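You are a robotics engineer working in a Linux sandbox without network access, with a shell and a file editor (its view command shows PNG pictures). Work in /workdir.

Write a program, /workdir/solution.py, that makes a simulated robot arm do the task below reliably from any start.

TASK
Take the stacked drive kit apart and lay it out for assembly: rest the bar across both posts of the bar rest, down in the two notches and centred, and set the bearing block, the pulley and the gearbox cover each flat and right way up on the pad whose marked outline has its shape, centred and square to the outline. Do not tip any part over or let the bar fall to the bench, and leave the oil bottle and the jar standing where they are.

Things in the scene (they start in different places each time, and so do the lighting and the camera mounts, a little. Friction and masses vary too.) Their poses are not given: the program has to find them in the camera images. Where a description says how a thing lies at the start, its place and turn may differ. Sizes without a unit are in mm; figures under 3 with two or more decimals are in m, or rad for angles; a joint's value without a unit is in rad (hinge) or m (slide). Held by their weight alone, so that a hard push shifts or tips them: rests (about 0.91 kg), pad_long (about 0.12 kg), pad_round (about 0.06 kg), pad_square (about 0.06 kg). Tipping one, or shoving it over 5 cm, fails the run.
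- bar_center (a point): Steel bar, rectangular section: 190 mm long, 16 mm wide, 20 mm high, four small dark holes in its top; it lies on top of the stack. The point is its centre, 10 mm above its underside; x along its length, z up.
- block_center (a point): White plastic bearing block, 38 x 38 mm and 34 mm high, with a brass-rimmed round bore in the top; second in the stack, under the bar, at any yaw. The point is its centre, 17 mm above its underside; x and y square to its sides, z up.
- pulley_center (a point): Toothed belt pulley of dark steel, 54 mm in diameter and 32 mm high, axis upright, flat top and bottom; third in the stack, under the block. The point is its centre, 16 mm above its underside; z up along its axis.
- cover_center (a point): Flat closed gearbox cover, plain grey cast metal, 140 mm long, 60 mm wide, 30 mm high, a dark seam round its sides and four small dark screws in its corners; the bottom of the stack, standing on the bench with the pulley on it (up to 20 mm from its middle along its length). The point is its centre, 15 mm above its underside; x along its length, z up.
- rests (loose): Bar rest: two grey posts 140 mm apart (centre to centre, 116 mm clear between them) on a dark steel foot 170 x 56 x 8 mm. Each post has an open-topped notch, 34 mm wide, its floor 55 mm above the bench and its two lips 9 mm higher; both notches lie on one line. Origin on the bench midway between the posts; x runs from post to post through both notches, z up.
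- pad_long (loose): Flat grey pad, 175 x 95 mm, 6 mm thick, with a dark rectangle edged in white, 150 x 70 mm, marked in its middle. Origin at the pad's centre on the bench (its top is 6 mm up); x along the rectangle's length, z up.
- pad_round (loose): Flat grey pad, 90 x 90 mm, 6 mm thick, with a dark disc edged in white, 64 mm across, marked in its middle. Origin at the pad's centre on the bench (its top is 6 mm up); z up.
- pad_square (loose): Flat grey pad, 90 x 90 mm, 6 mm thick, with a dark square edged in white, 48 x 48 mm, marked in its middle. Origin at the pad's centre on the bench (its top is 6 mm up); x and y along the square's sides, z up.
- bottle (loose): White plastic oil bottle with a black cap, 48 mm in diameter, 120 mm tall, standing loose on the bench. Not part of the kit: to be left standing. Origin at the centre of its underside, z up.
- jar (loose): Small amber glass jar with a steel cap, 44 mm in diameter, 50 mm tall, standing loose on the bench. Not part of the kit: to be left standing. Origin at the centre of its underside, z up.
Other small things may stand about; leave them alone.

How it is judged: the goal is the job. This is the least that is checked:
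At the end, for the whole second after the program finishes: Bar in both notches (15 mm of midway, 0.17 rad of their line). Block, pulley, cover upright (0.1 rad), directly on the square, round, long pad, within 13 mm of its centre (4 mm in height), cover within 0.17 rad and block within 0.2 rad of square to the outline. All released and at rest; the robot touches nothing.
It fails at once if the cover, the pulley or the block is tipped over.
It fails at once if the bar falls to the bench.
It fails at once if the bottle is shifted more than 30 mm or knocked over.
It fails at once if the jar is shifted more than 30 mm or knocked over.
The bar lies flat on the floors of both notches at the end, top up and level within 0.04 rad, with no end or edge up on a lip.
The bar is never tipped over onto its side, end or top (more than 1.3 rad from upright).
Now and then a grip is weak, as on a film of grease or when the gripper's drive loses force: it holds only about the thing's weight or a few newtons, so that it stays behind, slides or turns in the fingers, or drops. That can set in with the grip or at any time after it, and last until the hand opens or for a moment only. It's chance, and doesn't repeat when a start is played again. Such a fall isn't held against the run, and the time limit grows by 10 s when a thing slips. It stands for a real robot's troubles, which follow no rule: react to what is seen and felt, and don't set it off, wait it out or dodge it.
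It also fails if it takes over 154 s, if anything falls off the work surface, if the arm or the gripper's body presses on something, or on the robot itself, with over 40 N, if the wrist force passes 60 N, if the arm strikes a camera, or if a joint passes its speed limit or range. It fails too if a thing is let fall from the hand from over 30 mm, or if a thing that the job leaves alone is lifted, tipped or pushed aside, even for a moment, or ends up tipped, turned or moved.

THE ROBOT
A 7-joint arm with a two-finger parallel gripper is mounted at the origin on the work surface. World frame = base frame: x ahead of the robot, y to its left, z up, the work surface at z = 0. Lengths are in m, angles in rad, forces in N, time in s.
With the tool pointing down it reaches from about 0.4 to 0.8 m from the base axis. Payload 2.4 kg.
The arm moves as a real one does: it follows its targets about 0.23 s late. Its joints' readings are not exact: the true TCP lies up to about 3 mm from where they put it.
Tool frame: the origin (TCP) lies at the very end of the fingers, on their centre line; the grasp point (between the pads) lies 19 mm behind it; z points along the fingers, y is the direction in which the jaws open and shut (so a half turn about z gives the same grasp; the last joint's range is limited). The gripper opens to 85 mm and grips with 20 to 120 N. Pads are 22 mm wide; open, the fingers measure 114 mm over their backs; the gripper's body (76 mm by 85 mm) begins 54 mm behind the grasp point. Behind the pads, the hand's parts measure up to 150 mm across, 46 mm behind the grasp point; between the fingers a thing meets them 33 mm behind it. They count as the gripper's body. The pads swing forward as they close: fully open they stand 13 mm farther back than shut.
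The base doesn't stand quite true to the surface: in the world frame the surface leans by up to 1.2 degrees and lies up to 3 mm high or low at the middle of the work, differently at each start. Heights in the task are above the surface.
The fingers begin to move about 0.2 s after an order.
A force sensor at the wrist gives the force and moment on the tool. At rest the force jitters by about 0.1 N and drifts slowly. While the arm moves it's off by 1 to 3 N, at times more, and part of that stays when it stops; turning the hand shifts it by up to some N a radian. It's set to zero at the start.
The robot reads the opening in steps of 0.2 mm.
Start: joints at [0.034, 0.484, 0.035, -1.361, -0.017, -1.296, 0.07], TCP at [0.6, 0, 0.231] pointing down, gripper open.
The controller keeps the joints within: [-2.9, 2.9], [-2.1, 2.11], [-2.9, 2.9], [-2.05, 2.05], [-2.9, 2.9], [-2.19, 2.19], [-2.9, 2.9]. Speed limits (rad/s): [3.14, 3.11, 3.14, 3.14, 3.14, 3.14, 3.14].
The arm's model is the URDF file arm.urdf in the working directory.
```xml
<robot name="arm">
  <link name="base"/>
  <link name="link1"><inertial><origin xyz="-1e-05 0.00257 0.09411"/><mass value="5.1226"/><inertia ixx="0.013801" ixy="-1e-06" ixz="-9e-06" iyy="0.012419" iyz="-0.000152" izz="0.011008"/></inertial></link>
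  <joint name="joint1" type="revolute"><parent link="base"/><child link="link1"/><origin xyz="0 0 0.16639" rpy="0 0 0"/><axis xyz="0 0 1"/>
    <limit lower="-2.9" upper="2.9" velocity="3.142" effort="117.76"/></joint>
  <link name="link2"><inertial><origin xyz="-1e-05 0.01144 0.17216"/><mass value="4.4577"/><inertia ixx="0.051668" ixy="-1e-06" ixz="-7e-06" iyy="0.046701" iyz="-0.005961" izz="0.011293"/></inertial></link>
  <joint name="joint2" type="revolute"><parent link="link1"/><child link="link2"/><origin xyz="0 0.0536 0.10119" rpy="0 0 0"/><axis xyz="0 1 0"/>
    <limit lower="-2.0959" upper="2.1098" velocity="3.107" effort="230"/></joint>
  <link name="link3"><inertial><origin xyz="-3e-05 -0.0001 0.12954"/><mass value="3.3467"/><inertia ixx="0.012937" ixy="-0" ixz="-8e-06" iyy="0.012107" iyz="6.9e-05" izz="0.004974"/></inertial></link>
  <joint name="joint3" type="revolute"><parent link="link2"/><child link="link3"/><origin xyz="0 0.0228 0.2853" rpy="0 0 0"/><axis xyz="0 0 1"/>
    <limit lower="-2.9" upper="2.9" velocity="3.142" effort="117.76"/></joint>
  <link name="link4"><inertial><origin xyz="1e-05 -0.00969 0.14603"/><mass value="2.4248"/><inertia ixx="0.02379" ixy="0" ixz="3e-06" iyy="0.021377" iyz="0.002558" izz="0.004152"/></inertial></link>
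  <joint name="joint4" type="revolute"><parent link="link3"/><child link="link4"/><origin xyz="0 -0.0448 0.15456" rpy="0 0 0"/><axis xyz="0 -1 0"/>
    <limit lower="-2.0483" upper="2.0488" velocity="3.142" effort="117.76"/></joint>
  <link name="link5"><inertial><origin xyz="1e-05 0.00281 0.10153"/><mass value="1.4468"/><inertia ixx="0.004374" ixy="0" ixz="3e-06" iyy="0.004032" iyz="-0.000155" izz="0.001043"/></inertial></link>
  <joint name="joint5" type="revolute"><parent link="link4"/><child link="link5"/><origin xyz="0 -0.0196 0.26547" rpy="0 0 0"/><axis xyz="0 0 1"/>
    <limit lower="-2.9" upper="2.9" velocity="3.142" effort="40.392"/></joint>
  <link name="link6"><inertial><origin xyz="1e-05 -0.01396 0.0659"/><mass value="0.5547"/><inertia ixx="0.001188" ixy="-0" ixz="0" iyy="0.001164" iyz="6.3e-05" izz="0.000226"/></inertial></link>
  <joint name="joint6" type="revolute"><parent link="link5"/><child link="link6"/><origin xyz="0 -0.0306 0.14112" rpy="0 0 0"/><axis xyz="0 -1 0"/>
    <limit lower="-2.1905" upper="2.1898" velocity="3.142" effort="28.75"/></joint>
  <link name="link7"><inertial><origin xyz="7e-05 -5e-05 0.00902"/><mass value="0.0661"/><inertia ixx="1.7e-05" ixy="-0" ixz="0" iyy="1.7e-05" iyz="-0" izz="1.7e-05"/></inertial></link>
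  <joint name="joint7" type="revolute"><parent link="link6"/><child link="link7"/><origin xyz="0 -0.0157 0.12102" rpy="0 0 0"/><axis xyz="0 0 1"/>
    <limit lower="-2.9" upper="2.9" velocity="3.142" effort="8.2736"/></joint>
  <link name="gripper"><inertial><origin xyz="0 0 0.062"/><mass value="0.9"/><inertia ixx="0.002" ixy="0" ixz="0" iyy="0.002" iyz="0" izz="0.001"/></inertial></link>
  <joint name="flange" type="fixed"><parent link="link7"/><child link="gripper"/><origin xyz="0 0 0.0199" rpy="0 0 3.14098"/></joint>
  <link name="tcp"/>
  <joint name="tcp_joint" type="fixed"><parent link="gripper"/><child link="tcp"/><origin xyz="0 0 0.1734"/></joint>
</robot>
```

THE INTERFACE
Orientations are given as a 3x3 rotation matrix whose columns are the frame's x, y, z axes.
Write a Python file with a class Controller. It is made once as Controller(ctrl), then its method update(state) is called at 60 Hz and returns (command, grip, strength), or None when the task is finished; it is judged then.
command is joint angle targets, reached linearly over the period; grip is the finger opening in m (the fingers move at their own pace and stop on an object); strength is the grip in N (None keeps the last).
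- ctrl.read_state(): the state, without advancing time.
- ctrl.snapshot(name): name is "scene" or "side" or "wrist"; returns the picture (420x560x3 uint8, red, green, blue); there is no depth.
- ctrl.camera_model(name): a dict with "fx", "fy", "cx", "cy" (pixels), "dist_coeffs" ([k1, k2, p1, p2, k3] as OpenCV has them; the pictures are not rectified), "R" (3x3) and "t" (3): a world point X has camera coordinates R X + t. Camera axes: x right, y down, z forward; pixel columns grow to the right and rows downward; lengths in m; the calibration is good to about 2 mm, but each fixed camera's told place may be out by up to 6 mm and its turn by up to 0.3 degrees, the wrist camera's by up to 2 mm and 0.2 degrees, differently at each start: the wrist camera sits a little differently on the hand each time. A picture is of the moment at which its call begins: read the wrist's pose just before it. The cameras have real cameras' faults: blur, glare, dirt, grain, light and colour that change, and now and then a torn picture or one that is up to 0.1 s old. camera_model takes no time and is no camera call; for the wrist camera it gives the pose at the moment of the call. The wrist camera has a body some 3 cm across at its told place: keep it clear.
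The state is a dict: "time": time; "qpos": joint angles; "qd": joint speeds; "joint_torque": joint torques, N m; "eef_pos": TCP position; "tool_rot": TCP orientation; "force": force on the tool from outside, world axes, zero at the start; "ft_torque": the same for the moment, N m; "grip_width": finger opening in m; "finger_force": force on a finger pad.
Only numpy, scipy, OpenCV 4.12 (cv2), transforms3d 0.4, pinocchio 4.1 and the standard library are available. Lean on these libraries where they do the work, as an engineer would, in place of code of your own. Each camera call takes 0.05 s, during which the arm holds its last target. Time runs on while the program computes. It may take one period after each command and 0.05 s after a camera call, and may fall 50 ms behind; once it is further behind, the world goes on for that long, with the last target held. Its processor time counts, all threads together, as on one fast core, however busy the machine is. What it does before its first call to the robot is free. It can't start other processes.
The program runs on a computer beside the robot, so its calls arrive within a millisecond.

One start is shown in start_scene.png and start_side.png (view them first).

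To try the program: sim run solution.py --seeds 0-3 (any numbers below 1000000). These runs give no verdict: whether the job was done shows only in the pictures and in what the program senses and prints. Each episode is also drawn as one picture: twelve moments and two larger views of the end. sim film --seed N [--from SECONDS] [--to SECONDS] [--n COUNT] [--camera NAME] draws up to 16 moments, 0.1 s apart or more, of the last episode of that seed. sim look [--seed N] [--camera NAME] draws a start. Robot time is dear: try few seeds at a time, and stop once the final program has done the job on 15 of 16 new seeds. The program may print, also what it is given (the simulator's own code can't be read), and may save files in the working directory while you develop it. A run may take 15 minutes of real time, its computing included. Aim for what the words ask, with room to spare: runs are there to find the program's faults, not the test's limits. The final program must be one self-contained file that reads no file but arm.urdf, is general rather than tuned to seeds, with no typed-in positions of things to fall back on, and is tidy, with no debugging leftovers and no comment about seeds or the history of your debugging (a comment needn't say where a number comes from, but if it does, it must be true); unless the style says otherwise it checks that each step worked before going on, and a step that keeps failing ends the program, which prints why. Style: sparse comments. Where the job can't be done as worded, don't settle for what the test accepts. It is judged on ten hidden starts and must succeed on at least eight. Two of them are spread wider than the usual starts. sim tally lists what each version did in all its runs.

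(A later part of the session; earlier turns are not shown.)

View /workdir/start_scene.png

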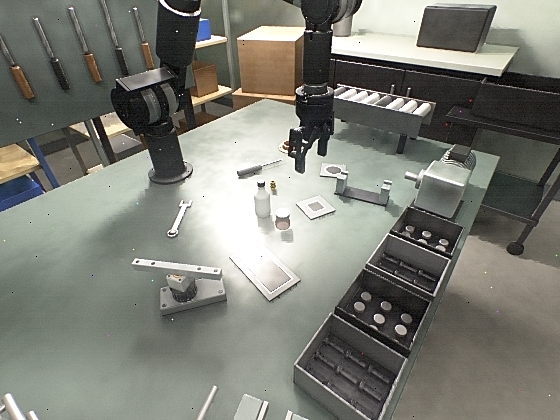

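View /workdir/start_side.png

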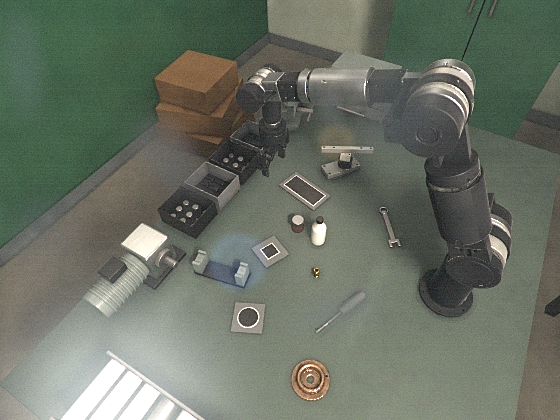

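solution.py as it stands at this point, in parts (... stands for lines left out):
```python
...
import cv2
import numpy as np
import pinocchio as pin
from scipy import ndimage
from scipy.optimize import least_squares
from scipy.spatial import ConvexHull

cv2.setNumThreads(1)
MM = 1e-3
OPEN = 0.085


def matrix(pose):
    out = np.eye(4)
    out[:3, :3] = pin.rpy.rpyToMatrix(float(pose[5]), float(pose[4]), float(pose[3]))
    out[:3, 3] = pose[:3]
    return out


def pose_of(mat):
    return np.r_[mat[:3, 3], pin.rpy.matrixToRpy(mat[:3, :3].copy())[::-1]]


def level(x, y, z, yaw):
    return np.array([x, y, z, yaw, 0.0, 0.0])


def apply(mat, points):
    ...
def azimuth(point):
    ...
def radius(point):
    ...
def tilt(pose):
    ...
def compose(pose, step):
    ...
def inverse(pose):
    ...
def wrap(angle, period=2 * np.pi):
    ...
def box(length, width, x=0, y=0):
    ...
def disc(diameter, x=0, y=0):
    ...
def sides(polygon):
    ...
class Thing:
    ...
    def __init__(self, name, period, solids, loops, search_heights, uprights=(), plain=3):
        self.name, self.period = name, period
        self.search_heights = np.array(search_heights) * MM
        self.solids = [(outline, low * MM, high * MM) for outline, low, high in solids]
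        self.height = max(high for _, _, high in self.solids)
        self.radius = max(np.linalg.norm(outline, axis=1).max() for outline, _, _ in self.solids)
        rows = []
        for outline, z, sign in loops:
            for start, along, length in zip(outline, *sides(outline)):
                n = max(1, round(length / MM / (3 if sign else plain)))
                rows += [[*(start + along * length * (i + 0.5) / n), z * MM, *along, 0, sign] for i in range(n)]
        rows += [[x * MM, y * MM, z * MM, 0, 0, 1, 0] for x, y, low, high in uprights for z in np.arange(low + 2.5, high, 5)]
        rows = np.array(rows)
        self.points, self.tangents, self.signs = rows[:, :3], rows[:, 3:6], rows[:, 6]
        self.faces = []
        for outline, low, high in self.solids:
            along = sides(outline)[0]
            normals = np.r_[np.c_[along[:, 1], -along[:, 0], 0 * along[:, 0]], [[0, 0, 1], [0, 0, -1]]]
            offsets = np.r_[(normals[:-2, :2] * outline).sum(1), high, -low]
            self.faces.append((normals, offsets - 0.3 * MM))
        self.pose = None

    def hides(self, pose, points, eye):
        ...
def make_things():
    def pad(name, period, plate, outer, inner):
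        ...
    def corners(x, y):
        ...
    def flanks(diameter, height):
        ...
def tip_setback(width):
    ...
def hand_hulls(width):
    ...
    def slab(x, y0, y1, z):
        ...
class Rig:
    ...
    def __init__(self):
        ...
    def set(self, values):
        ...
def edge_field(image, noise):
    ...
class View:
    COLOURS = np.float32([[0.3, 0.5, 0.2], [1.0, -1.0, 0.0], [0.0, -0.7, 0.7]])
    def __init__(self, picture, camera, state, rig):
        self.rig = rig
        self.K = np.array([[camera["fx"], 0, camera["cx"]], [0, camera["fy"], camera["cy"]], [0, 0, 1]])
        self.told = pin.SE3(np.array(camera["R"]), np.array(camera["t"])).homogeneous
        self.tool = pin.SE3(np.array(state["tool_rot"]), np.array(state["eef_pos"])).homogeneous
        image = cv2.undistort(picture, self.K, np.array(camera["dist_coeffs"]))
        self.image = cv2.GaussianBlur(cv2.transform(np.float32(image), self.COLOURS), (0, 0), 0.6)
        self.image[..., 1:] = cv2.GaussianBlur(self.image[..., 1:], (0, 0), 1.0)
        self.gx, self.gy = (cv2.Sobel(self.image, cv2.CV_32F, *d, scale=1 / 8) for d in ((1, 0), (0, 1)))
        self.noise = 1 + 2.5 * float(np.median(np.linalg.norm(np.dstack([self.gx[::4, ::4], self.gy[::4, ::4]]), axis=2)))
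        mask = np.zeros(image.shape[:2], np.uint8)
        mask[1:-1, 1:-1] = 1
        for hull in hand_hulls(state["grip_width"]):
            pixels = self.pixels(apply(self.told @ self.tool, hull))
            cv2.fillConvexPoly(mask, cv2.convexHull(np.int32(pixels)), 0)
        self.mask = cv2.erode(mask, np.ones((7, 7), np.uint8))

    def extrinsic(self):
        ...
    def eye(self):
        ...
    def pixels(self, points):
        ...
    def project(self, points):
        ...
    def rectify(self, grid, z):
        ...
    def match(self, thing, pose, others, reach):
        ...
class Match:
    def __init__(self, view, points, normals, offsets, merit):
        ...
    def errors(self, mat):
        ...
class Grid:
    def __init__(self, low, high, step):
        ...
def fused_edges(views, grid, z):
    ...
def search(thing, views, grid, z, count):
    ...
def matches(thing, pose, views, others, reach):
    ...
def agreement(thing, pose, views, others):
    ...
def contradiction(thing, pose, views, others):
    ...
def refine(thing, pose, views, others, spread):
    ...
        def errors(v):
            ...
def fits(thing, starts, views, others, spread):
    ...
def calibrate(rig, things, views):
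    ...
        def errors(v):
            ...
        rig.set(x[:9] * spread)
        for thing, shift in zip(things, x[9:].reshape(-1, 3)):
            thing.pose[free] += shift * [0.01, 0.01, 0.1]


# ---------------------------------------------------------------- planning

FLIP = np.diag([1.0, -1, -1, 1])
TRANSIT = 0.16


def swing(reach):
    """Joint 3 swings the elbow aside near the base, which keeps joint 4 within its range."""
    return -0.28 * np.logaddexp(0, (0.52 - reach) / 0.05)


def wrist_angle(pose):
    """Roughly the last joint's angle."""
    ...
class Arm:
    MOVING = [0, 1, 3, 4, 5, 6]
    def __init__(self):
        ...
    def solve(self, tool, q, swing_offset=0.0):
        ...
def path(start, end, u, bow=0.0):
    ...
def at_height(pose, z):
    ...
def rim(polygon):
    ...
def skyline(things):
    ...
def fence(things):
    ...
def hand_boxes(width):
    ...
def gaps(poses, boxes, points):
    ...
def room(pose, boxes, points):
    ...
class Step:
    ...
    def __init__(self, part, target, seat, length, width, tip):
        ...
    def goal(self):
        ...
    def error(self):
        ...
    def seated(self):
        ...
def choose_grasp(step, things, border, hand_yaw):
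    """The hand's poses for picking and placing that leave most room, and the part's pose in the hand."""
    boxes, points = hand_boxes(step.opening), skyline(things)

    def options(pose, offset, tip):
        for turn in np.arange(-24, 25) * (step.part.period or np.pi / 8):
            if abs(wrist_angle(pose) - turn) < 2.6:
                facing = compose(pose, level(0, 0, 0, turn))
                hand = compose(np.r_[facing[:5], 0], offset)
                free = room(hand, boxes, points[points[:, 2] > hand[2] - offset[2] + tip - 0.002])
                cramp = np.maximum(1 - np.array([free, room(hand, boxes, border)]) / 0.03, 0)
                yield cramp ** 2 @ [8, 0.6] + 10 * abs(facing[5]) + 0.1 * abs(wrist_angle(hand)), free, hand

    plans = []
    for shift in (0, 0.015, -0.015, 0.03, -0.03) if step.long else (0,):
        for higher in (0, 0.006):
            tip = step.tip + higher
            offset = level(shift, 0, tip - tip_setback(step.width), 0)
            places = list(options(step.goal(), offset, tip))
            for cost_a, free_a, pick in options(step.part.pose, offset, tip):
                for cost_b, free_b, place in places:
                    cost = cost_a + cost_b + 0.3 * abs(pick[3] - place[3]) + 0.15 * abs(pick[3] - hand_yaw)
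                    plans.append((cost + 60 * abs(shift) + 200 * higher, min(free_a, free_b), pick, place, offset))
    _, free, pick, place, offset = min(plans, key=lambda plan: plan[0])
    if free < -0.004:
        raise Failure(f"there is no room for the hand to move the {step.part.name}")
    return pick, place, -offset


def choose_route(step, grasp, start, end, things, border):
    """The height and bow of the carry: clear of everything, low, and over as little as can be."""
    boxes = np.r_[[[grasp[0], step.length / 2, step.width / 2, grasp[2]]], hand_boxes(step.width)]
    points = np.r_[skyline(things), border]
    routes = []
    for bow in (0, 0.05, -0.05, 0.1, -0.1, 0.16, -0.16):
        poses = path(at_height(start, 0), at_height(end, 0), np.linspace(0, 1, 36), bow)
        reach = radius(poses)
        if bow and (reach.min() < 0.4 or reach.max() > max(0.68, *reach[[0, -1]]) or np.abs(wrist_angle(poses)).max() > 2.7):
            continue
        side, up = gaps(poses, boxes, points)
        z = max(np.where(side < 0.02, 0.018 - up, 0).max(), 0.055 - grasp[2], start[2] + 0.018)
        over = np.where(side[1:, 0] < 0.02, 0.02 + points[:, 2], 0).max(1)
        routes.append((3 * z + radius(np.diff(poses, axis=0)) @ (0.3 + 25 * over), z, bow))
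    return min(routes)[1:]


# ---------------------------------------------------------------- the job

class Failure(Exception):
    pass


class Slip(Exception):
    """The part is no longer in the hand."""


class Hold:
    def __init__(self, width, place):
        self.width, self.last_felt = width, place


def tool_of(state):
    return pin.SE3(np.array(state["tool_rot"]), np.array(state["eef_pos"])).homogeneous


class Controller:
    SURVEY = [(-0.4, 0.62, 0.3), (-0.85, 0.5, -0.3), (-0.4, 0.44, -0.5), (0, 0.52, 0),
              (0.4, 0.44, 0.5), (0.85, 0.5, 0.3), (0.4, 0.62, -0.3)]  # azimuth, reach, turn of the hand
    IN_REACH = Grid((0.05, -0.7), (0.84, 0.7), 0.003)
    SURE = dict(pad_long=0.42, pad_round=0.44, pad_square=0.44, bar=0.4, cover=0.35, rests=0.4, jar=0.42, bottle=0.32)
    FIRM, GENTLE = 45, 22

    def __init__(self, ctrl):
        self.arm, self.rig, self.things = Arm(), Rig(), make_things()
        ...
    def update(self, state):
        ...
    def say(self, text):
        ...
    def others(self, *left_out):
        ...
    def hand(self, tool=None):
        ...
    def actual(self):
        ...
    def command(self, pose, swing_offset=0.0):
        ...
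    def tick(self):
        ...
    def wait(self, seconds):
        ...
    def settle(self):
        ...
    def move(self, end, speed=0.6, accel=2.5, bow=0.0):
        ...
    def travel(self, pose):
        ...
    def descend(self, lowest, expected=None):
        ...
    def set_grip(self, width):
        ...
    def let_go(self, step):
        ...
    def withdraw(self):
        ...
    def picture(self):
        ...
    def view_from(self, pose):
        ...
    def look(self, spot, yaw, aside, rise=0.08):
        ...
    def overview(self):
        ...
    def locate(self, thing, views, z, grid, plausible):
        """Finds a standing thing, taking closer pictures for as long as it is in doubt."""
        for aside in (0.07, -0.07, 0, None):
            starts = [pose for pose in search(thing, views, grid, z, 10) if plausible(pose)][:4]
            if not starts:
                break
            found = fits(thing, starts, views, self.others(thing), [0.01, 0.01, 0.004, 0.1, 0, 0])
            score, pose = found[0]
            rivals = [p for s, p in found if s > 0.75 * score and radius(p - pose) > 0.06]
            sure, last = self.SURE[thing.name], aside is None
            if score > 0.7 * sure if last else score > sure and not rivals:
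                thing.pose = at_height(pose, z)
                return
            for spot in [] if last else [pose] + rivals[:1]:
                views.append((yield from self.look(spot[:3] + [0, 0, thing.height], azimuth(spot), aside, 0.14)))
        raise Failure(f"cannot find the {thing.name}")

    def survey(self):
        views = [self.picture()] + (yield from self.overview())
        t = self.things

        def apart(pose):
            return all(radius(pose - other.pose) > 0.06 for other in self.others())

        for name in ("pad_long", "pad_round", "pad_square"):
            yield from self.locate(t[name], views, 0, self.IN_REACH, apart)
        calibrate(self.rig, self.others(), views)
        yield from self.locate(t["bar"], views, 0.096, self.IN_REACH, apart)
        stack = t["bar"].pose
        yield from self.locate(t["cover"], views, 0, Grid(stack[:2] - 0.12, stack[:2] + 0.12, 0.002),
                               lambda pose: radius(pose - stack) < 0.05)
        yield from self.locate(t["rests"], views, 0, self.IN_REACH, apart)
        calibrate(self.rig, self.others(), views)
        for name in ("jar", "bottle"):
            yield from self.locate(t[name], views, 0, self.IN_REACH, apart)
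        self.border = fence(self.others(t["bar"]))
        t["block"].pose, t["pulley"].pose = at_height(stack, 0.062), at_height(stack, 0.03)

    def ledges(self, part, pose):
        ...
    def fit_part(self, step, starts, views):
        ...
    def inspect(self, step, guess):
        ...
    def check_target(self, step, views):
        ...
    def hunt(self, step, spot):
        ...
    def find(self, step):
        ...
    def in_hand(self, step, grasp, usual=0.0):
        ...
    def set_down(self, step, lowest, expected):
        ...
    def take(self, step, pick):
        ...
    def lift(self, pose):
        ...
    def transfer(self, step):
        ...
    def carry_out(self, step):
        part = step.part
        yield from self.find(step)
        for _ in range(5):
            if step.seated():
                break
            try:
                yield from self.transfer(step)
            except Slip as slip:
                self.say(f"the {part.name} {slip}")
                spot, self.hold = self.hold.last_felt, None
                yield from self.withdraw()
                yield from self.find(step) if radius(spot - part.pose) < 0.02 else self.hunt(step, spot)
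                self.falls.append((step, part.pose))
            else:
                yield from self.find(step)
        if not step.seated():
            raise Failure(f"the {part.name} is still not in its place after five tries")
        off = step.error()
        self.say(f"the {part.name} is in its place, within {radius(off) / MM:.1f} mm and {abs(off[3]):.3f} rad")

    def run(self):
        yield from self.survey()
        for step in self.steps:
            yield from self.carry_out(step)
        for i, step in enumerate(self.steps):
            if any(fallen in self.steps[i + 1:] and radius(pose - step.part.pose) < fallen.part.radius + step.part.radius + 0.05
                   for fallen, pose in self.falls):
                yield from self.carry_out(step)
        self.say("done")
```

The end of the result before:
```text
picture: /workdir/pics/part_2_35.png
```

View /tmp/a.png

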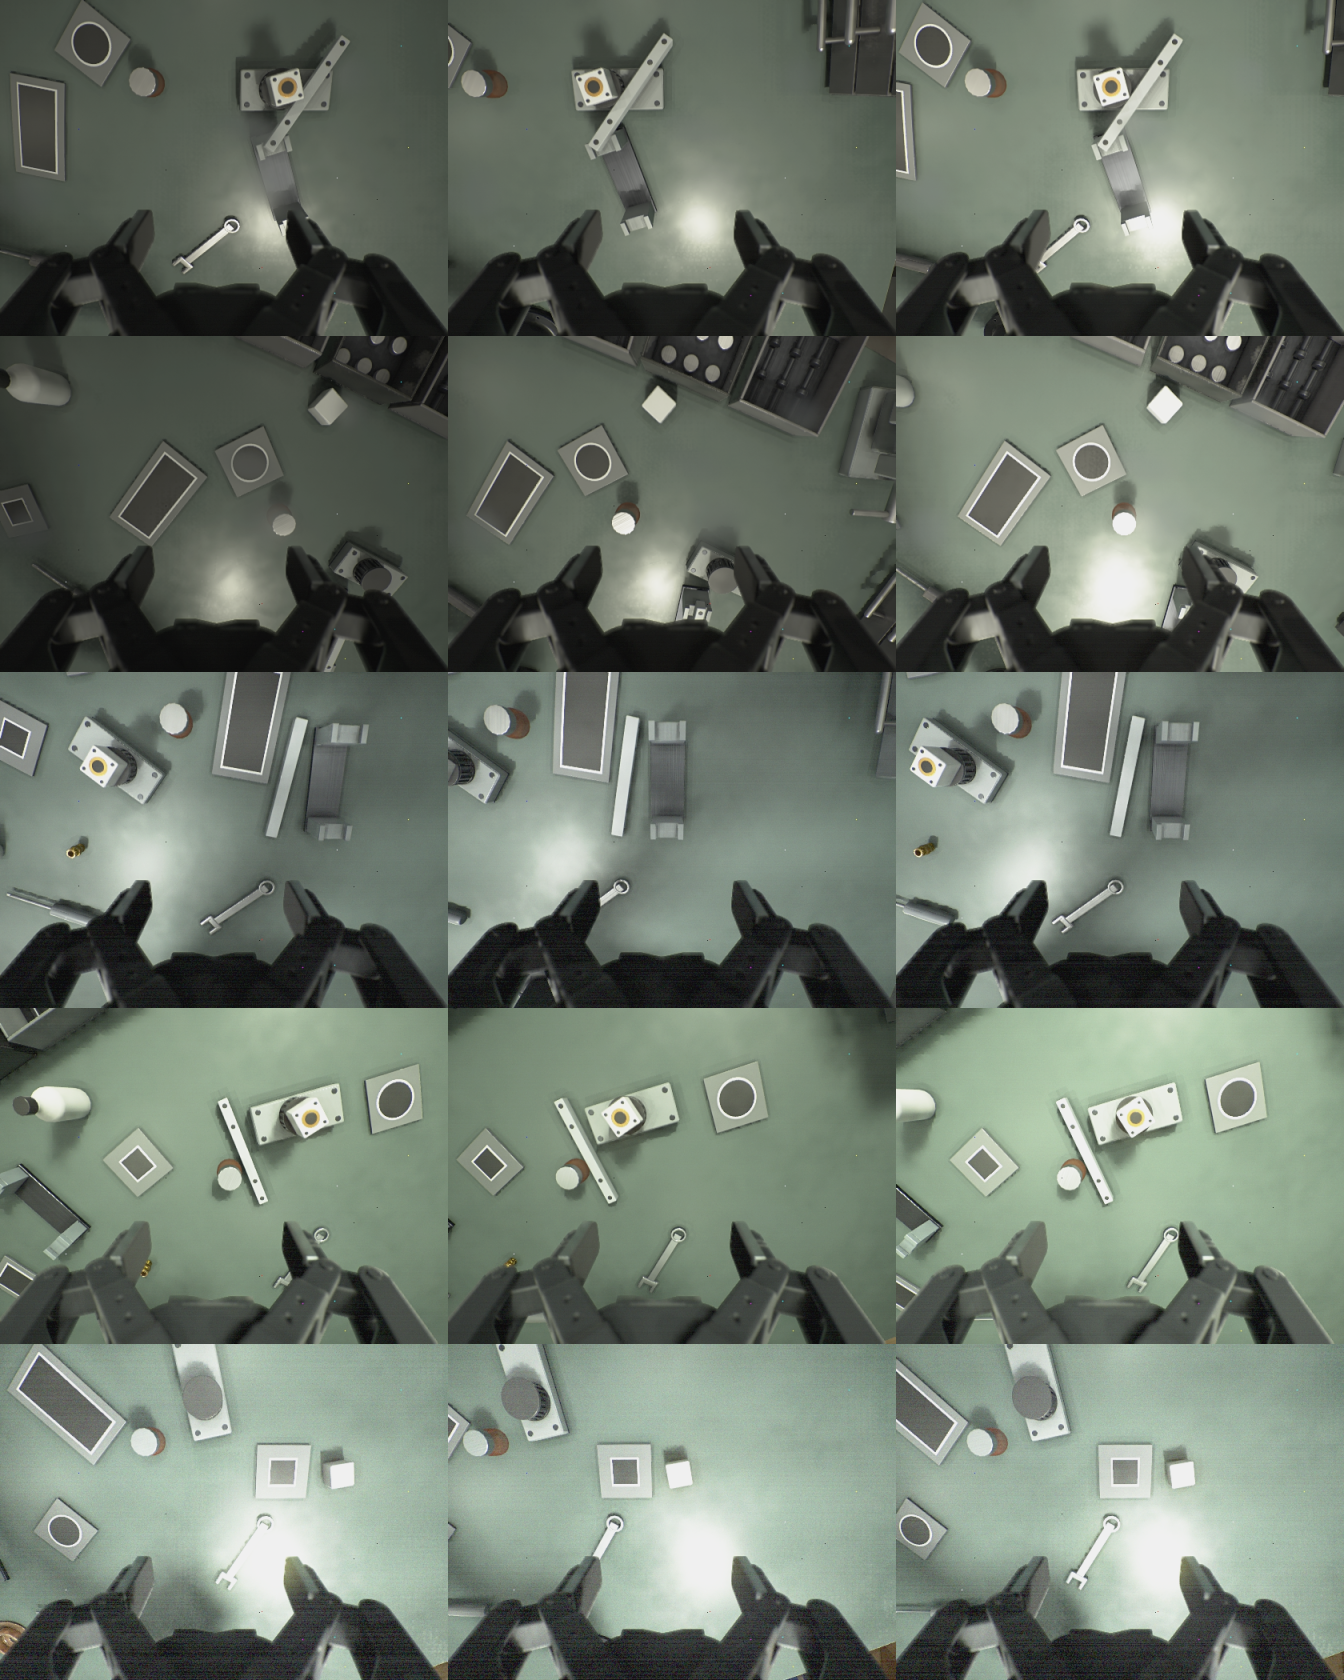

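```bash
cd /workdir; python - <<'E'
s=open('dev/p2.py').read()
def rep(a,b):
    global s
    assert s.count(a)==1,a
    s=s.replace(a,b)
rep('''class Failure(Exception):
    pass


class Slip(Exception):
    """The part is no longer in the hand."""


''','')
rep('''FLIP = np.diag([1.0, -1, -1, 1])
TRANSIT = 0.16


''','')
rep('''    SURVEY = [(-0.4, 0.62, 0.3), (-0.85, 0.5, -0.3), (-0.4, 0.44, -0.5), (0, 0.52, 0),
              (0.4, 0.44, 0.5), (0.85, 0.5, 0.3), (0.4, 0.62, -0.3)]  # azimuth, reach, turn of the hand
''','''    # Azimuth, reach and turn of the hand for each survey picture.
    SURVEY = [(-0.25, 0.63, 0.2), (-0.7, 0.63, 0), (-0.95, 0.48, -0.3), (-0.4, 0.44, -0.5), (0, 0.52, 0),
              (0.4, 0.44, 0.5), (0.95, 0.48, 0.3), (0.7, 0.63, 0), (0.25, 0.63, -0.2)]
''')
rep('''    SURE = dict(''','''    # Agreement above which a thing counts as found.
    SURE = dict(''')
rep("(0, 0.015, -0.015, 0.03, -0.03)","(0, 0.015, -0.015, 0.03, -0.03, 0.045, -0.045)")
rep("return all(radius(pose - other.pose) > 0.06 for","return radius(pose) < 0.82 and all(radius(pose - other.pose) > 0.06 for")
a=s.index('        for aside in (0.07, -0.07, 0, None):'); b=s.index('    def survey')
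s=s[:a]+'''        sure, asides = self.SURE[thing.name], [0, -0.07, 0.07]
        while starts := [pose for pose in search(thing, views, grid, z, 12) if plausible(pose)][:4]:
            found = fits(thing, starts, views, self.others(thing), [0.01, 0.01, 0.004, 0.1, 0, 0])
            score, pose = found[0]
            rivals = [p for s, p in found if s > 0.75 * score and radius(p - pose) > 0.06]
            if (score > sure and not rivals) or (score > 0.7 * sure and not asides):
                thing.pose = at_height(pose, z)
                return
            if not asides:
                break
            aside = asides.pop()
            for spot in [pose] + rivals[:1]:
                views.append((yield from self.look(spot[:3] + [0, 0, thing.height], azimuth(spot), aside, 0.14)))
        raise Failure(f"cannot find the {thing.name}")

'''+s[b:]
rep('''                yield from self.find(step) if radius(spot - part.pose) < 0.02 else self.hunt(step, spot)
''','''                if radius(spot - part.pose) < 0.02:
                    yield from self.find(step)
                else:
                    yield from self.hunt(step, spot)
''')
rep('''        for i, step in enumerate(self.steps):
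            if any(fallen in self.steps[i + 1:] and radius(pose - step.part.pose) < fallen.part.radius + step.part.radius + 0.05
                   for fallen, pose in self.falls):
                yield from self.carry_out(step)
''','''        for i, step in enumerate(self.steps):
            misses = [radius(pose - step.part.pose) - later.part.radius - step.part.radius
                      for later, pose in self.falls if later in self.steps[i + 1:]]
            if min(misses, default=1) < 0.05:  # a later part fell close by
                yield from self.carry_out(step)
''')
rep('''        if bow and (reach.min() < 0.4 or reach.max() > max(0.68, *reach[[0, -1]]) or np.abs(wrist_angle(poses)).max() > 2.7):
            continue
''','''        strays = reach.min() < 0.4 or reach.max() > max(0.68, reach[0], reach[-1])
        if bow and (strays or np.abs(wrist_angle(poses)).max() > 2.7):
            continue
''')
rep('''class Hold:
''','''class Hold:
    """The opening at which a part is held, and where the hand was when it last felt it."""

''')
open('dev/p2.py','w').write(s)
s=open('dev/p1.py').read()
rep('''OPEN = 0.085
''','''OPEN = 0.085
TRANSIT = 0.16  # the TCP clears everything at this height
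FLIP = np.diag([1.0, -1, -1, 1])


class Failure(Exception):
    """The job cannot go on."""


class Slip(Exception):
    """The part is no longer in the hand."""
''')
open('dev/p1.py','w').write(s)
E
cat dev/p1.py dev/p2.py > solution.py; awk 'length>120{print FILENAME": "FNR": "length}' solution.py; sed -n '/^# -* planning/,$p' solution.py
```

```text
solution.py: 110: 125
solution.py: 223: 122
# ---------------------------------------------------------------- planning

def swing(reach):
    """Joint 3 swings the elbow aside near the base, which keeps joint 4 within its range."""
    return -0.28 * np.logaddexp(0, (0.52 - reach) / 0.05)


def wrist_angle(pose):
    """Roughly the last joint's angle."""
    return azimuth(pose) - pose[..., 3] + 0.08 + 0.8 * swing(radius(pose))


class Arm:
    MOVING = [0, 1, 3, 4, 5, 6]

    def __init__(self):
        self.model = pin.buildModelFromUrdf("arm.urdf")
        self.data = self.model.createData()
        self.tcp = self.model.getFrameId("tcp")
        self.limit = self.model.upperPositionLimit - 0.03

    def solve(self, tool, q, swing_offset=0.0):
        q = q.copy()
        q[2] = swing(radius(tool[:2, 3])) + swing_offset
        for _ in range(60):
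            J = pin.computeFrameJacobian(self.model, self.data, q, self.tcp, pin.LOCAL_WORLD_ALIGNED)[:, self.MOVING]
            now = pin.updateFramePlacement(self.model, self.data, self.tcp)
            error = np.r_[tool[:3, 3] - now.translation, pin.log3(tool[:3, :3] @ now.rotation.T)]
            if np.abs(error).max() < 1e-5:
                if np.all(np.abs(q) < self.limit):
                    return q
                break
            step = np.linalg.solve(J.T @ J + 1e-6 * np.eye(6), J.T @ error)
            q[self.MOVING] += step / max(1, np.abs(step).max() / 0.4)
        raise Failure(f"the arm cannot reach {np.round(tool[:3, 3], 3)}")


def path(start, end, u, bow=0.0):
    """Poses along an arc about the base, bowed sideways by `bow`."""
    poses = start + u[:, None] * (end - start)
    reach, angle = ((1 - u) * f(start) + u * f(end) for f in (radius, azimuth))
    chord = (end - start)[:2] / (radius(end - start) + 1e-9)
    poses[:, :2] = reach[:, None] * np.c_[np.cos(angle), np.sin(angle)]
    poses[:, :2] += bow * np.sin(np.pi * u)[:, None] * [-chord[1], chord[0]]
    return poses


def at_height(pose, z):
    return np.r_[pose[:2], z, pose[3:]]


def rim(polygon):
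    return np.concatenate([start + along * np.arange(0, length, 0.008)[:, None]
                           for start, along, length in zip(polygon, *sides(polygon))])


def skyline(things):
    """Points on the tops of the things."""
    points = []
    for thing in things:
        for outline, _, top in thing.solids:
            edge, middle = rim(outline), outline.mean(0)
            flat = np.r_[edge, (edge[::2] + middle) / 2, [middle]]
            points.append(apply(matrix(thing.pose), np.c_[flat, np.full(len(flat), top)]))
    return np.concatenate(points)


def fence(things):
    """Points standing in for whatever is on the bench round the patch that the things take up."""
    points = skyline(things)[:, :2]
    points = (points[ConvexHull(points).vertices, None] + disc(90)[::2]).reshape(-1, 2)
    edge = rim(points[ConvexHull(points).vertices])
    return np.c_[edge, np.full(len(edge), 0.1)]


def hand_boxes(width):
    """Rows of (x centre, half length, half width, underside above the TCP): fingers, links, body, camera."""
    half = width / 2
    return np.array([[0, 0.012, half + 0.016, 0], [0, 0.015, half + 0.024, 0.03], [0, 0.02, half + 0.033, 0.048],
                     [0, 0.02, 0.076, 0.06], [0, 0.04, 0.045, 0.07], [0.05, 0.05, 0.022, 0.124]])


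def gaps(poses, boxes, points):
    """Level and upright gaps between the boxes, carried at each pose, and the points: [pose, box, point]."""
    poses = np.atleast_2d(poses)
    dx, dy, dz = (points[:, i] - poses[:, i, None, None] for i in range(3))
    c, s = (f(poses[:, 3, None, None]) for f in (np.cos, np.sin))
    centre, length, width, under = boxes.T[:, :, None]
    x, y = np.abs(c * dx + s * dy - centre) - length, np.abs(c * dy - s * dx) - width
    return np.where((x > 0) & (y > 0), np.hypot(x, y), np.maximum(x, y)), under - dz


def room(pose, boxes, points):
    return np.maximum(*gaps(pose, boxes, points)).min(initial=1)


class Step:
    """A part and its target, in mm: the height it is set down at, its size, and the fingertips' height on it."""

    def __init__(self, part, target, seat, length, width, tip):
        self.part, self.target = part, target
        self.seat, self.length, self.width, self.tip = seat * MM, length * MM, width * MM, tip * MM
        self.long = length > width
        self.opening = self.width + 0.02

    def goal(self):
        return at_height(self.target.pose, self.seat)

    def error(self):
        off = compose(inverse(self.goal()), self.part.pose)
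        off[3] = wrap(off[3], self.part.period) if self.part.period else 0
        return off

    def seated(self):
        off = self.error()
        sway = abs(off[1]) + abs(off[3]) * self.length / 2
        return radius(off) < 0.005 and sway < 0.006 and abs(off[3]) < 0.08 and abs(off[2]) < 0.004 and tilt(off) < 0.04


def choose_grasp(step, things, border, hand_yaw):
    """The hand's poses for picking and placing that leave most room, and the part's pose in the hand."""
    boxes, points = hand_boxes(step.opening), skyline(things)

    def options(pose, offset, tip):
        for turn in np.arange(-24, 25) * (step.part.period or np.pi / 8):
            if abs(wrist_angle(pose) - turn) < 2.6:
                facing = compose(pose, level(0, 0, 0, turn))
                hand = compose(np.r_[facing[:5], 0], offset)
                free = room(hand, boxes, points[points[:, 2] > hand[2] - offset[2] + tip - 0.002])
                cramp = np.maximum(1 - np.array([free, room(hand, boxes, border)]) / 0.03, 0)
                yield cramp ** 2 @ [8, 0.6] + 10 * abs(facing[5]) + 0.1 * abs(wrist_angle(hand)), free, hand

    plans = []
    for shift in (0, 0.015, -0.015, 0.03, -0.03, 0.045, -0.045) if step.long else (0,):
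        for higher in (0, 0.006):
            tip = step.tip + higher
            offset = level(shift, 0, tip - tip_setback(step.width), 0)
            places = list(options(step.goal(), offset, tip))
            for cost_a, free_a, pick in options(step.part.pose, offset, tip):
                for cost_b, free_b, place in places:
                    cost = cost_a + cost_b + 0.3 * abs(pick[3] - place[3]) + 0.15 * abs(pick[3] - hand_yaw)
                    plans.append((cost + 60 * abs(shift) + 200 * higher, min(free_a, free_b), pick, place, offset))
    _, free, pick, place, offset = min(plans, key=lambda plan: plan[0])
    if free < -0.004:
        raise Failure(f"there is no room for the hand to move the {step.part.name}")
    return pick, place, -offset


def choose_route(step, grasp, start, end, things, border):
    """The height and bow of the carry: clear of everything, low, and over as little as can be."""
    boxes = np.r_[[[grasp[0], step.length / 2, step.width / 2, grasp[2]]], hand_boxes(step.width)]
    points = np.r_[skyline(things), border]
    routes = []
    for bow in (0, 0.05, -0.05, 0.1, -0.1, 0.16, -0.16):
        poses = path(at_height(start, 0), at_height(end, 0), np.linspace(0, 1, 36), bow)
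        reach = radius(poses)
        strays = reach.min() < 0.4 or reach.max() > max(0.68, reach[0], reach[-1])
        if bow and (strays or np.abs(wrist_angle(poses)).max() > 2.7):
            continue
        side, up = gaps(poses, boxes, points)
        z = max(np.where(side < 0.02, 0.018 - up, 0).max(), 0.055 - grasp[2], start[2] + 0.018)
        over = np.where(side[1:, 0] < 0.02, 0.02 + points[:, 2], 0).max(1)
        routes.append((3 * z + radius(np.diff(poses, axis=0)) @ (0.3 + 25 * over), z, bow))
    return min(routes)[1:]


# ---------------------------------------------------------------- the job

class Hold:
    """The opening at which a part is held, and where the hand was when it last felt it."""

    def __init__(self, width, place):
        self.width, self.last_felt = width, place


def tool_of(state):
    return pin.SE3(np.array(state["tool_rot"]), np.array(state["eef_pos"])).homogeneous


class Controller:
    # Azimuth, reach and turn of the hand for each survey picture.
    SURVEY = [(-0.25, 0.63, 0.2), (-0.7, 0.63, 0), (-0.95, 0.48, -0.3), (-0.4, 0.44, -0.5), (0, 0.52, 0),
              (0.4, 0.44, 0.5), (0.95, 0.48, 0.3), (0.7, 0.63, 0), (0.25, 0.63, -0.2)]
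    IN_REACH = Grid((0.05, -0.7), (0.84, 0.7), 0.003)
    # Agreement above which a thing counts as found.
    SURE = dict(pad_long=0.42, pad_round=0.44, pad_square=0.44, bar=0.4, cover=0.35, rests=0.4, jar=0.42, bottle=0.32)
    FIRM, GENTLE = 45, 22

    def __init__(self, ctrl):
        self.arm, self.rig, self.things = Arm(), Rig(), make_things()
        t = self.things
        self.steps = [Step(t["bar"], t["rests"], seat=55, length=190, width=16, tip=4),
                      Step(t["block"], t["pad_square"], seat=6, length=38, width=38, tip=6),
                      Step(t["pulley"], t["pad_round"], seat=6, length=54, width=54, tip=6),
                      Step(t["cover"], t["pad_long"], seat=6, length=140, width=60, tip=6)]
        self.ctrl, self.state = ctrl, ctrl.read_state()
        self.q, self.tool, self.yaw = np.array(self.state["qpos"]), tool_of(self.state), 0.0
        self.grip, self.strength, self.hold = OPEN, self.FIRM, None
        self.border, self.falls = None, []
        self.program = self.run()

    def update(self, state):
        self.state = state
        try:
            next(self.program)
        except StopIteration:
            return None
        except Failure as reason:
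            self.say(f"stopped: {reason}")
            return None
        return self.q, self.grip, self.strength

    def say(self, text):
        print(f"{self.state['time']:6.1f} s  {text}")

    def others(self, *left_out):
        return [t for t in self.things.values() if t.pose is not None and t not in left_out]

    # -- moving

    def hand(self, tool=None):
        """The TCP's commanded pose (or the given tool's) in the bench frame, with z up."""
        pose = pose_of(np.linalg.inv(self.rig.bench) @ (self.tool if tool is None else tool) @ FLIP)
        pose[3] = self.yaw + wrap(pose[3] - self.yaw)
        return pose

    def actual(self):
        return self.hand(tool_of(self.state))

    def command(self, pose, swing_offset=0.0):
        tool = self.rig.bench @ matrix(pose) @ FLIP
        self.q, self.tool, self.yaw = self.arm.solve(tool, self.q, swing_offset), tool, pose[3]

    def tick(self):
        yield
        if self.hold:
            if self.state["grip_width"] < 0.5 * self.hold.width:
                raise Slip("left the fingers")
            if self.state["finger_force"] > 0:
                self.hold.last_felt = self.actual()

    def wait(self, seconds):
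        for _ in range(round(seconds * 60)):
            yield from self.tick()

    def settle(self):
        yield from self.wait(0.25)
        for _ in range(60):
            if np.abs(self.state["qpos"] - self.q).max() < 0.004:
                break
            yield from self.tick()
        yield from self.wait(0.12)

    def move(self, end, speed=0.6, accel=2.5, bow=0.0):
        start = self.hand()
        offset = self.q[2] - swing(radius(self.tool[:2, 3]))
        marks = np.linspace(0, 1, 13)
        poses, joints = path(start, end, marks, bow), [self.q]
        for u, pose in zip(marks[1:], poses[1:]):
            joints.append(self.arm.solve(self.rig.bench @ matrix(pose) @ FLIP, joints[-1], offset * (1 - u)))
        length = np.linalg.norm(np.diff(poses[:, :3], axis=0), axis=1).sum() + 0.06 * np.abs(end - start)[3:].sum()
        turn = 12 * np.abs(np.diff(joints, axis=0)).max()
        cruise = max(length / speed, turn / 1.8, np.sqrt(2 * length / accel), 0.05)
        ramp = max(2 * length / cruise / accel, 0.3 * turn / cruise)
        shares = np.cumsum(np.convolve(np.ones(round(60 * cruise)), np.bartlett(round(60 * ramp) + 3)[1:-1]))
        shares /= shares[-1]
        for u, pose in zip(shares, path(start, end, shares, bow)):
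            self.command(pose, offset * (1 - u))
            yield from self.tick()

    def travel(self, pose):
        if self.hand()[2] < TRANSIT - 0.005:
            yield from self.move(at_height(self.hand(), TRANSIT))
        yield from self.move(pose)

    def descend(self, lowest, expected=None):
        """Goes straight down, creeping near the expected height of contact; True if it met something."""
        readings = []
        for _ in range(6):
            yield from self.tick()
            readings.append(self.state["force"][2])
        pose, speed = self.hand(), 0.0
        creep_from = lowest if expected is None else expected + 0.005
        while pose[2] > lowest:
            speed = min(speed + 0.4 / 60, 0.09, 0.008 + np.sqrt(0.5 * max(pose[2] - creep_from, 0)))
            pose[2] -= speed / 60
            self.command(pose)
            yield from self.tick()
            z = self.actual()[2]
            if self.hold and self.state["grip_width"] < self.hold.width - 0.002:
                pose[2], speed = z + 0.01, 0.0
                self.command(pose)
                yield from self.wait(0.6)
                self.hold.width = self.state["grip_width"]
            elif self.state["force"][2] - np.mean(readings) > (5 if z < creep_from - 0.001 else 11):
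                self.command(at_height(pose, z + 0.08 * speed))
                return True
        return False

    def set_grip(self, width):
        self.grip = width
        yield from self.wait(0.35)
        widths = []
        while len(widths) < 8 or (np.ptp(widths[-8:]) > 0.0005 and len(widths) < 120):
            widths.append(self.state["grip_width"])
            yield from self.tick()

    def let_go(self, step):
        self.hold = None
        yield from self.set_grip(step.opening)
        yield from self.withdraw()

    def withdraw(self):
        yield from self.move(at_height(self.hand(), max(TRANSIT, self.hand()[2])), speed=0.3)
        self.grip, self.strength = OPEN, self.FIRM

    # -- looking

    def picture(self):
        state, camera = self.ctrl.read_state(), self.ctrl.camera_model("wrist")
        return View(self.ctrl.snapshot("wrist"), camera, state, self.rig)

    def view_from(self, pose):
        yield from self.travel(pose)
        yield from self.settle()
        return self.picture()

    def look(self, spot, yaw, aside, rise=0.08):
        """A picture of a spot, from above it and `aside` to the hand's left."""
        yaw = azimuth(spot) + np.clip(yaw - azimuth(spot), -2.0, 1.6)
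        pose = compose(level(*spot[:3], yaw), level(-0.04, aside, max(rise, TRANSIT - spot[2]), 0))
        pose[:2] *= np.clip(radius(pose), 0.38, 0.75 - 0.4 * (pose[2] - TRANSIT)) / radius(pose)
        return (yield from self.view_from(pose))

    def overview(self):
        views = []
        for angle, reach, turn in self.SURVEY:
            pose = level(reach * np.cos(angle), reach * np.sin(angle), 0.31, angle + turn)
            views.append((yield from self.view_from(pose)))
        return views

    def locate(self, thing, views, z, grid, plausible):
        """Finds a standing thing, taking closer pictures for as long as it is in doubt."""
        sure, asides = self.SURE[thing.name], [0, -0.07, 0.07]
        while starts := [pose for pose in search(thing, views, grid, z, 12) if plausible(pose)][:4]:
            found = fits(thing, starts, views, self.others(thing), [0.01, 0.01, 0.004, 0.1, 0, 0])
            score, pose = found[0]
            rivals = [p for s, p in found if s > 0.75 * score and radius(p - pose) > 0.06]
            if (score > sure and not rivals) or (score > 0.7 * sure and not asides):
                thing.pose = at_height(pose, z)
                return
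            if not asides:
                break
            aside = asides.pop()
            for spot in [pose] + rivals[:1]:
                views.append((yield from self.look(spot[:3] + [0, 0, thing.height], azimuth(spot), aside, 0.14)))
        raise Failure(f"cannot find the {thing.name}")

    def survey(self):
        views = [self.picture()] + (yield from self.overview())
        t = self.things

        def apart(pose):
            return radius(pose) < 0.82 and all(radius(pose - other.pose) > 0.06 for other in self.others())

        for name in ("pad_long", "pad_round", "pad_square"):
            yield from self.locate(t[name], views, 0, self.IN_REACH, apart)
        calibrate(self.rig, self.others(), views)
        yield from self.locate(t["bar"], views, 0.096, self.IN_REACH, apart)
        stack = t["bar"].pose
        yield from self.locate(t["cover"], views, 0, Grid(stack[:2] - 0.12, stack[:2] + 0.12, 0.002),
                               lambda pose: radius(pose - stack) < 0.05)
        yield from self.locate(t["rests"], views, 0, self.IN_REACH, apart)
        calibrate(self.rig, self.others(), views)
        for name in ("jar", "bottle"):
            yield from self.locate(t[name], views, 0, self.IN_REACH, apart)
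        self.border = fence(self.others(t["bar"]))
        t["block"].pose, t["pulley"].pose = at_height(stack, 0.062), at_height(stack, 0.03)

    def ledges(self, part, pose):
        """Heights at which the part could lie flat near the pose."""
        near = [o for o in self.others(part) if radius(o.pose - pose) < o.radius + part.radius]
        return np.unique(np.round([0] + [o.pose[2] + top for o in near for _, _, top in o.solids], 3))

    def fit_part(self, step, starts, views):
        """The best of the poses lying flat on something, unless a leaning one fits clearly better."""
        part, others = step.part, self.others(step.part)
        pose = fits(part, starts, views, others, [0.005, 0.005, 0.005, 0.1, 0, 0])[0][1]
        z = min(self.ledges(part, pose), key=lambda ledge: abs(ledge - pose[2]))
        flat = fits(part, [level(*pose[:2], z, pose[3])], views, others, [0.005, 0.005, 0.002, 0.1, 0, 0])[0]
        if abs(flat[1][2] - z) < 0.004:
            flat[1][2] = z
        pitches = (0, 0.12, -0.12, 0.28, -0.28) if step.long and flat[0] < 0.5 else (0,)
        starts = [compose(pose, [0, 0, 0, 0, pitch, 0]) for pitch in pitches]
        leaning = fits(part, starts, views, others, [0.005, 0.005, 0.008, 0.1, 0.15, 0.02 if step.long else 0.15])[0]
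        leans = leaning[0] > flat[0] + 0.06 and tilt(leaning[1]) > (0.04 if step.long else 0.13)
        score, pose = leaning if leans else flat
        pose[2] = max(pose[2], 0)
        return score - contradiction(part, pose, views, others), pose

    def inspect(self, step, guess):
        """Looks closely for the part near the guess; True if it is there."""
        part, views = step.part, []
        yaw = self.yaw + wrap(guess[3] - self.yaw, part.period) if step.long else self.yaw
        grid = Grid(guess[:2] - part.radius - 0.04, guess[:2] + part.radius + 0.04, 0.0015 + 0.0005 * step.long)
        for asides, rise, enough in (((0.055, -0.035), 0.08, 0.4), ((-0.1, 0.11), 0.12, 0.28)):
            for aside in asides:
                views.append((yield from self.look(guess[:3] + [0, 0, part.height], yaw, aside, rise)))
            score, pose = self.fit_part(step, [guess] + search(part, views, grid, guess[2], 2), views)
            if score > enough:
                part.pose = pose
                self.check_target(step, views)
                return True
            if score < 0.2:
                break
        return False

    def check_target(self, step, views):
        target = step.target
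        if radius(step.part.pose - target.pose) < 0.12:
            others, spread = self.others(target), [0.003, 0.003, 0, 0.03, 0, 0]
            score, pose = fits(target, [target.pose], views, others, spread)[0]
            if score < 0.35:
                grid = Grid(target.pose[:2] - 0.14, target.pose[:2] + 0.14, 0.0025)
                starts = [p for p in search(target, views, grid, 0, 3) if radius(p - target.pose) < 0.05]
                score, pose = fits(target, [pose] + starts, views, others, spread)[0]
            if score > 0.25:
                target.pose = pose

    def hunt(self, step, spot):
        """Searches for a part that is not where it was: round the spot, then over the whole bench."""
        part, others, views = step.part, self.others(step.part), []
        for aside in (0.09, -0.09, 0):
            views.append((yield from self.look(at_height(spot, 0.02), self.yaw, aside, 0.24)))
        near = Grid(spot[:2] - 0.22, spot[:2] + 0.22, 0.0025)
        heights = [z for z in self.ledges(part, spot) if 0.02 < z < 0.1] + [0.003]
        starts = [pose for z in heights for pose in search(part, views, near, z, 3)]
        starts += search(part, views[-1:], near, 0.015, 2)
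        for everywhere in (False, True):
            if everywhere:
                views += yield from self.overview()
                starts = [pose for z in heights for pose in search(part, views, self.IN_REACH, z, 4)]
            found = fits(part, starts, views, others, [0.01, 0.01, 0.01, 0.1, 0.1 * step.long, 0])
            found = sorted(((s - contradiction(part, p, views, others), p) for s, p in found), key=lambda fit: -fit[0])
            guess = found[0][1]
            for pose in [guess] + [p for s, p in found if s > 0.25 and radius(p - guess) > 0.05][:1]:
                if (yield from self.inspect(step, pose)):
                    return
        raise Failure(f"cannot find the {part.name} lying the right way up")

    def find(self, step):
        if not (yield from self.inspect(step, step.part.pose)):
            yield from self.hunt(step, step.part.pose)

    def in_hand(self, step, grasp, usual=0.0):
        """(agreement, pose in the hand); tries slid and turned poses if the agreement is less than usual."""
        view = self.picture()
        hand, spread = self.hand(view.tool), [0.004, 0.0005, 0.004, 0.003, 0.1, 0]
        score, pose = fits(step.part, [compose(hand, grasp)], [view], [], spread)[0]
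        if score < 0.7 * usual:
            view = self.picture()
            hand = self.hand(view.tool)
            starts = [compose(compose(hand, [0, 0, -slide, 0, pitch, 0]), grasp)
                      for slide in (0, 0.005, 0.01, 0.016, 0.022) for pitch in (0, 0.2, -0.2)]
            score, pose = fits(step.part, starts, [view], [], spread)[0]
        seen = compose(inverse(hand), pose) if score > max(0.6 * usual, 0.12) else grasp
        return score, seen

    # -- handling

    def set_down(self, step, lowest, expected):
        self.strength = self.GENTLE
        yield from self.descend(lowest, expected)
        yield from self.wait(0.2)
        yield from self.let_go(step)

    def take(self, step, pick):
        """Closes the fingers on the part; True if they have it."""
        self.grip = step.opening
        yield from self.travel(at_height(pick, TRANSIT))
        yield from self.move(at_height(pick, pick[2] + step.part.height + 0.004), speed=0.3, accel=1.5)
        yield from self.wait(0.2)
        if (yield from self.descend(pick[2])):
            return False
        yield from self.settle()
        yield from self.set_grip(0)
        return -0.004 < self.state["grip_width"] - step.width < 0.001

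    def lift(self, pose):
        """Lifts the part; stops and returns False as soon as the grip weakens."""
        for motion in (self.move(pose, speed=0.2, accel=0.8), self.wait(0.3)):
            for _ in motion:
                if self.state["finger_force"] < 0.55 * self.strength:
                    self.command(at_height(self.hand(), self.actual()[2]))
                    return False
                yield
        return True

    def transfer(self, step):
        """One try at moving the part to its target; leaves the part's pose at where it should now be."""
        part, things = step.part, self.others(step.part)
        pick, place, grasp = choose_grasp(step, things, self.border, self.yaw)
        z, bow = choose_route(step, grasp, pick, place, things, self.border)
        if not (yield from self.take(step, pick)):
            width = self.state["grip_width"]
            yield from self.let_go(step)
            if 0 < part.height - width < 0.003 and self.falls:
                raise Failure(f"the {part.name} has fallen on its side")
            self.say(f"no proper grip on the {part.name} (opening {width / MM:.0f} mm)")
            return
        self.hold = Hold(self.state["grip_width"], pick)
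        usual, gripped = self.in_hand(step, grasp)

        firm = yield from self.lift(level(*pick[:2], z, pick[3]))
        shift = self.in_hand(step, gripped, usual)[1] - gripped if firm else np.zeros(6)
        if not firm or np.linalg.norm(shift[:3]) > 0.006 or abs(shift[4]) > 0.12:
            self.say(f"the grip on the {part.name} is failing: setting it back down")
            yield from self.set_down(step, pick[2], pick[2] + max(-shift[2], 0.004))
            return

        yield from self.move(at_height(place, z), speed=0.19, accel=0.8, bow=bow)
        yield from self.settle()
        score, seen = self.in_hand(step, gripped, usual)
        shift, expected = seen - gripped, place[2]
        if score < 0.6 * usual:
            if self.state["finger_force"] == 0:
                raise Slip("is not in the hand")
            expected += 0.012
        elif np.linalg.norm(shift[:3]) > 0.003 or abs(shift[4]) > 0.06:
            self.say(f"the {part.name} shifted in the fingers: allowing for it")
            shift[4] = np.clip(shift[4], -0.35, 0.35)
            allowed = compose(compose(place, grasp), inverse(grasp + shift * [1, 0, 1, 0, 1, 0]))
            expected = max(allowed[2], place[2])
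            yield from self.move(at_height(allowed, max(z, expected + 0.01)), speed=0.1, accel=0.5)
            yield from self.settle()
        yield from self.set_down(step, place[2] - 0.004, expected)
        part.pose = compose(place, grasp)

    def carry_out(self, step):
        part = step.part
        yield from self.find(step)
        for _ in range(5):
            if step.seated():
                break
            try:
                yield from self.transfer(step)
            except Slip as slip:
                self.say(f"the {part.name} {slip}")
                spot, self.hold = self.hold.last_felt, None
                yield from self.withdraw()
                if radius(spot - part.pose) < 0.02:
                    yield from self.find(step)
                else:
                    yield from self.hunt(step, spot)
                self.falls.append((step, part.pose))
            else:
                yield from self.find(step)
        if not step.seated():
            raise Failure(f"the {part.name} is still not in its place after five tries")
        off = step.error()
        self.say(f"the {part.name} is in its place, within {radius(off) / MM:.1f} mm and {abs(off[3]):.3f} rad")

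    def run(self):
        yield from self.survey()
        for step in self.steps:
            yield from self.carry_out(step)
        for i, step in enumerate(self.steps):
            misses = [radius(pose - step.part.pose) - later.part.radius - step.part.radius
                      for later, pose in self.falls if later in self.steps[i + 1:]]
            if min(misses, default=1) < 0.05:  # a later part fell close by
                yield from self.carry_out(step)
        self.say("done")
```

```bash
cd /workdir; python - <<'E'
s=open('dev/p1.py').read()
def rep(a,b):
    global s
    assert s.count(a)==1,a
    s=s.replace(a,b)
rep('''        rows += [[x * MM, y * MM, z * MM, 0, 0, 1, 0] for x, y, low, high in uprights for z in np.arange(low + 2.5, high, 5)]
''','''        for x, y, low, high in uprights:
            rows += [[x * MM, y * MM, z * MM, 0, 0, 1, 0] for z in np.arange(low + 2.5, high, 5)]
''')
rep('''        self.noise = 1 + 2.5 * float(np.median(np.linalg.norm(np.dstack([self.gx[::4, ::4], self.gy[::4, ::4]]), axis=2)))
''','''        slopes = np.linalg.norm(np.dstack([self.gx[::4, ::4], self.gy[::4, ::4]]), axis=2)
        self.noise = 1 + 2.5 * float(np.median(slopes))
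''')
open('dev/p1.py','w').write(s)
E
cat dev/p1.py dev/p2.py > solution.py; sim run solution.py --seeds 100-107
```

```text
seed 100: ran (81.79 s, 7.89 s of it while the program computed)
  peaks (forces smoothed over 0.04 s; joint_speed as a share of its limit): {'wrist_N': 15.73, 'joint_speed': 0.53}
  printed:
      35.1 s  the bar is in its place, within 0.9 mm and 0.005 rad
      50.0 s  the block is in its place, within 1.2 mm and 0.004 rad
      64.2 s  the pulley is in its place, within 1.4 mm and 0.000 rad
      80.1 s  the cover is in its place, within 1.2 mm and 0.005 rad
      80.1 s  done
seed 101: ran (88.83 s, 8.78 s of it while the program computed)
  peaks (forces smoothed over 0.04 s; joint_speed as a share of its limit): {'wrist_N': 14.62, 'joint_speed': 0.54}
  printed:
      25.6 s  the grip on the bar is failing: setting it back down
      41.9 s  the bar is in its place, within 1.9 mm and 0.005 rad
      57.5 s  the block is in its place, within 0.6 mm and 0.008 rad
      70.6 s  the pulley is in its place, within 1.0 mm and 0.000 rad
      87.2 s  the cover is in its place, within 1.9 mm and 0.001 rad
      87.2 s  done
seed 102: ran (88.48 s, 8.64 s of it while the program computed)
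  peaks (forces smoothed over 0.04 s; joint_speed as a share of its limit): {'wrist_N': 16.23, 'joint_speed': 0.54}
  printed:
      35.2 s  the bar is in its place, within 1.5 mm and 0.006 rad
      52.3 s  the block is in its place, within 1.1 mm and 0.007 rad
      69.8 s  the pulley is in its place, within 0.6 mm and 0.000 rad
      86.8 s  the cover is in its place, within 0.5 mm and 0.004 rad
      86.8 s  done
seed 103: ran (91.95 s, 8.63 s of it while the program computed)
  peaks (forces smoothed over 0.04 s; joint_speed as a share of its limit): {'wrist_N': 14.56, 'joint_speed': 0.55}
  printed:
      25.6 s  the grip on the bar is failing: setting it back down
      41.0 s  the bar is in its place, within 0.5 mm and 0.005 rad
      57.5 s  the block is in its place, within 0.5 mm and 0.001 rad
      75.0 s  the pulley is in its place, within 0.8 mm and 0.000 rad
      90.3 s  the cover is in its place, within 0.9 mm and 0.000 rad
      90.3 s  done
seed 104: ran (91.74 s, 8.28 s of it while the program computed)
  peaks (forces smoothed over 0.04 s; joint_speed as a share of its limit): {'wrist_N': 13.68, 'joint_speed': 0.53}
  printed:
      34.3 s  the bar is in its place, within 0.6 mm and 0.004 rad
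      41.4 s  the grip on the block is failing: setting it back down
      58.7 s  the block is in its place, within 1.1 mm and 0.003 rad
      73.3 s  the pulley is in its place, within 0.9 mm and 0.000 rad
      90.1 s  the cover is in its place, within 2.0 mm and 0.002 rad
      90.1 s  done
seed 105: ran (82.98 s, 8.42 s of it while the program computed)
  peaks (forces smoothed over 0.04 s; joint_speed as a share of its limit): {'wrist_N': 15.64, 'joint_speed': 0.47}
  printed:
      34.0 s  the bar is in its place, within 2.2 mm and 0.003 rad
      50.2 s  the block is in its place, within 1.0 mm and 0.002 rad
      64.7 s  the pulley is in its place, within 1.0 mm and 0.000 rad
      81.3 s  the cover is in its place, within 1.6 mm and 0.005 rad
      81.3 s  done
seed 106: ran (88.7 s, 8.35 s of it while the program computed)
  peaks (forces smoothed over 0.04 s; joint_speed as a share of its limit): {'wrist_N': 15.95, 'joint_speed': 0.55}
  printed:
      36.2 s  the bar is in its place, within 0.7 mm and 0.004 rad
      54.5 s  the block is in its place, within 0.6 mm and 0.004 rad
      70.2 s  the pulley is in its place, within 1.2 mm and 0.000 rad
      87.0 s  the cover is in its place, within 0.8 mm and 0.001 rad
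      87.0 s  done
seed 107: ran (81.65 s, 8.17 s of it while the program computed)
  peaks (forces smoothed over 0.04 s; joint_speed as a share of its limit): {'wrist_N': 15.6, 'joint_speed': 0.5}
  printed:
      34.7 s  the bar is in its place, within 0.8 mm and 0.003 rad
      49.8 s  the block is in its place, within 1.2 mm and 0.004 rad
      65.0 s  the pulley is in its place, within 0.9 mm and 0.000 rad
      80.0 s  the cover is in its place, within 0.9 mm and 0.001 rad
      80.0 s  done
seed 100 drawn, picture: /workdir/pics/film_39_100.png
seed 101 drawn, picture: /workdir/pics/film_39_101.png
seed 102 drawn, picture: /workdir/pics/film_39_102.png
seed 103 drawn, picture: /workdir/pics/film_39_103.png
seed 104 drawn, picture: /workdir/pics/film_39_104.png
seed 105 drawn, picture: /workdir/pics/film_39_105.png
seed 106 drawn, picture: /workdir/pics/film_39_106.png
seed 107 drawn, picture: /workdir/pics/film_39_107.png
8 run
```

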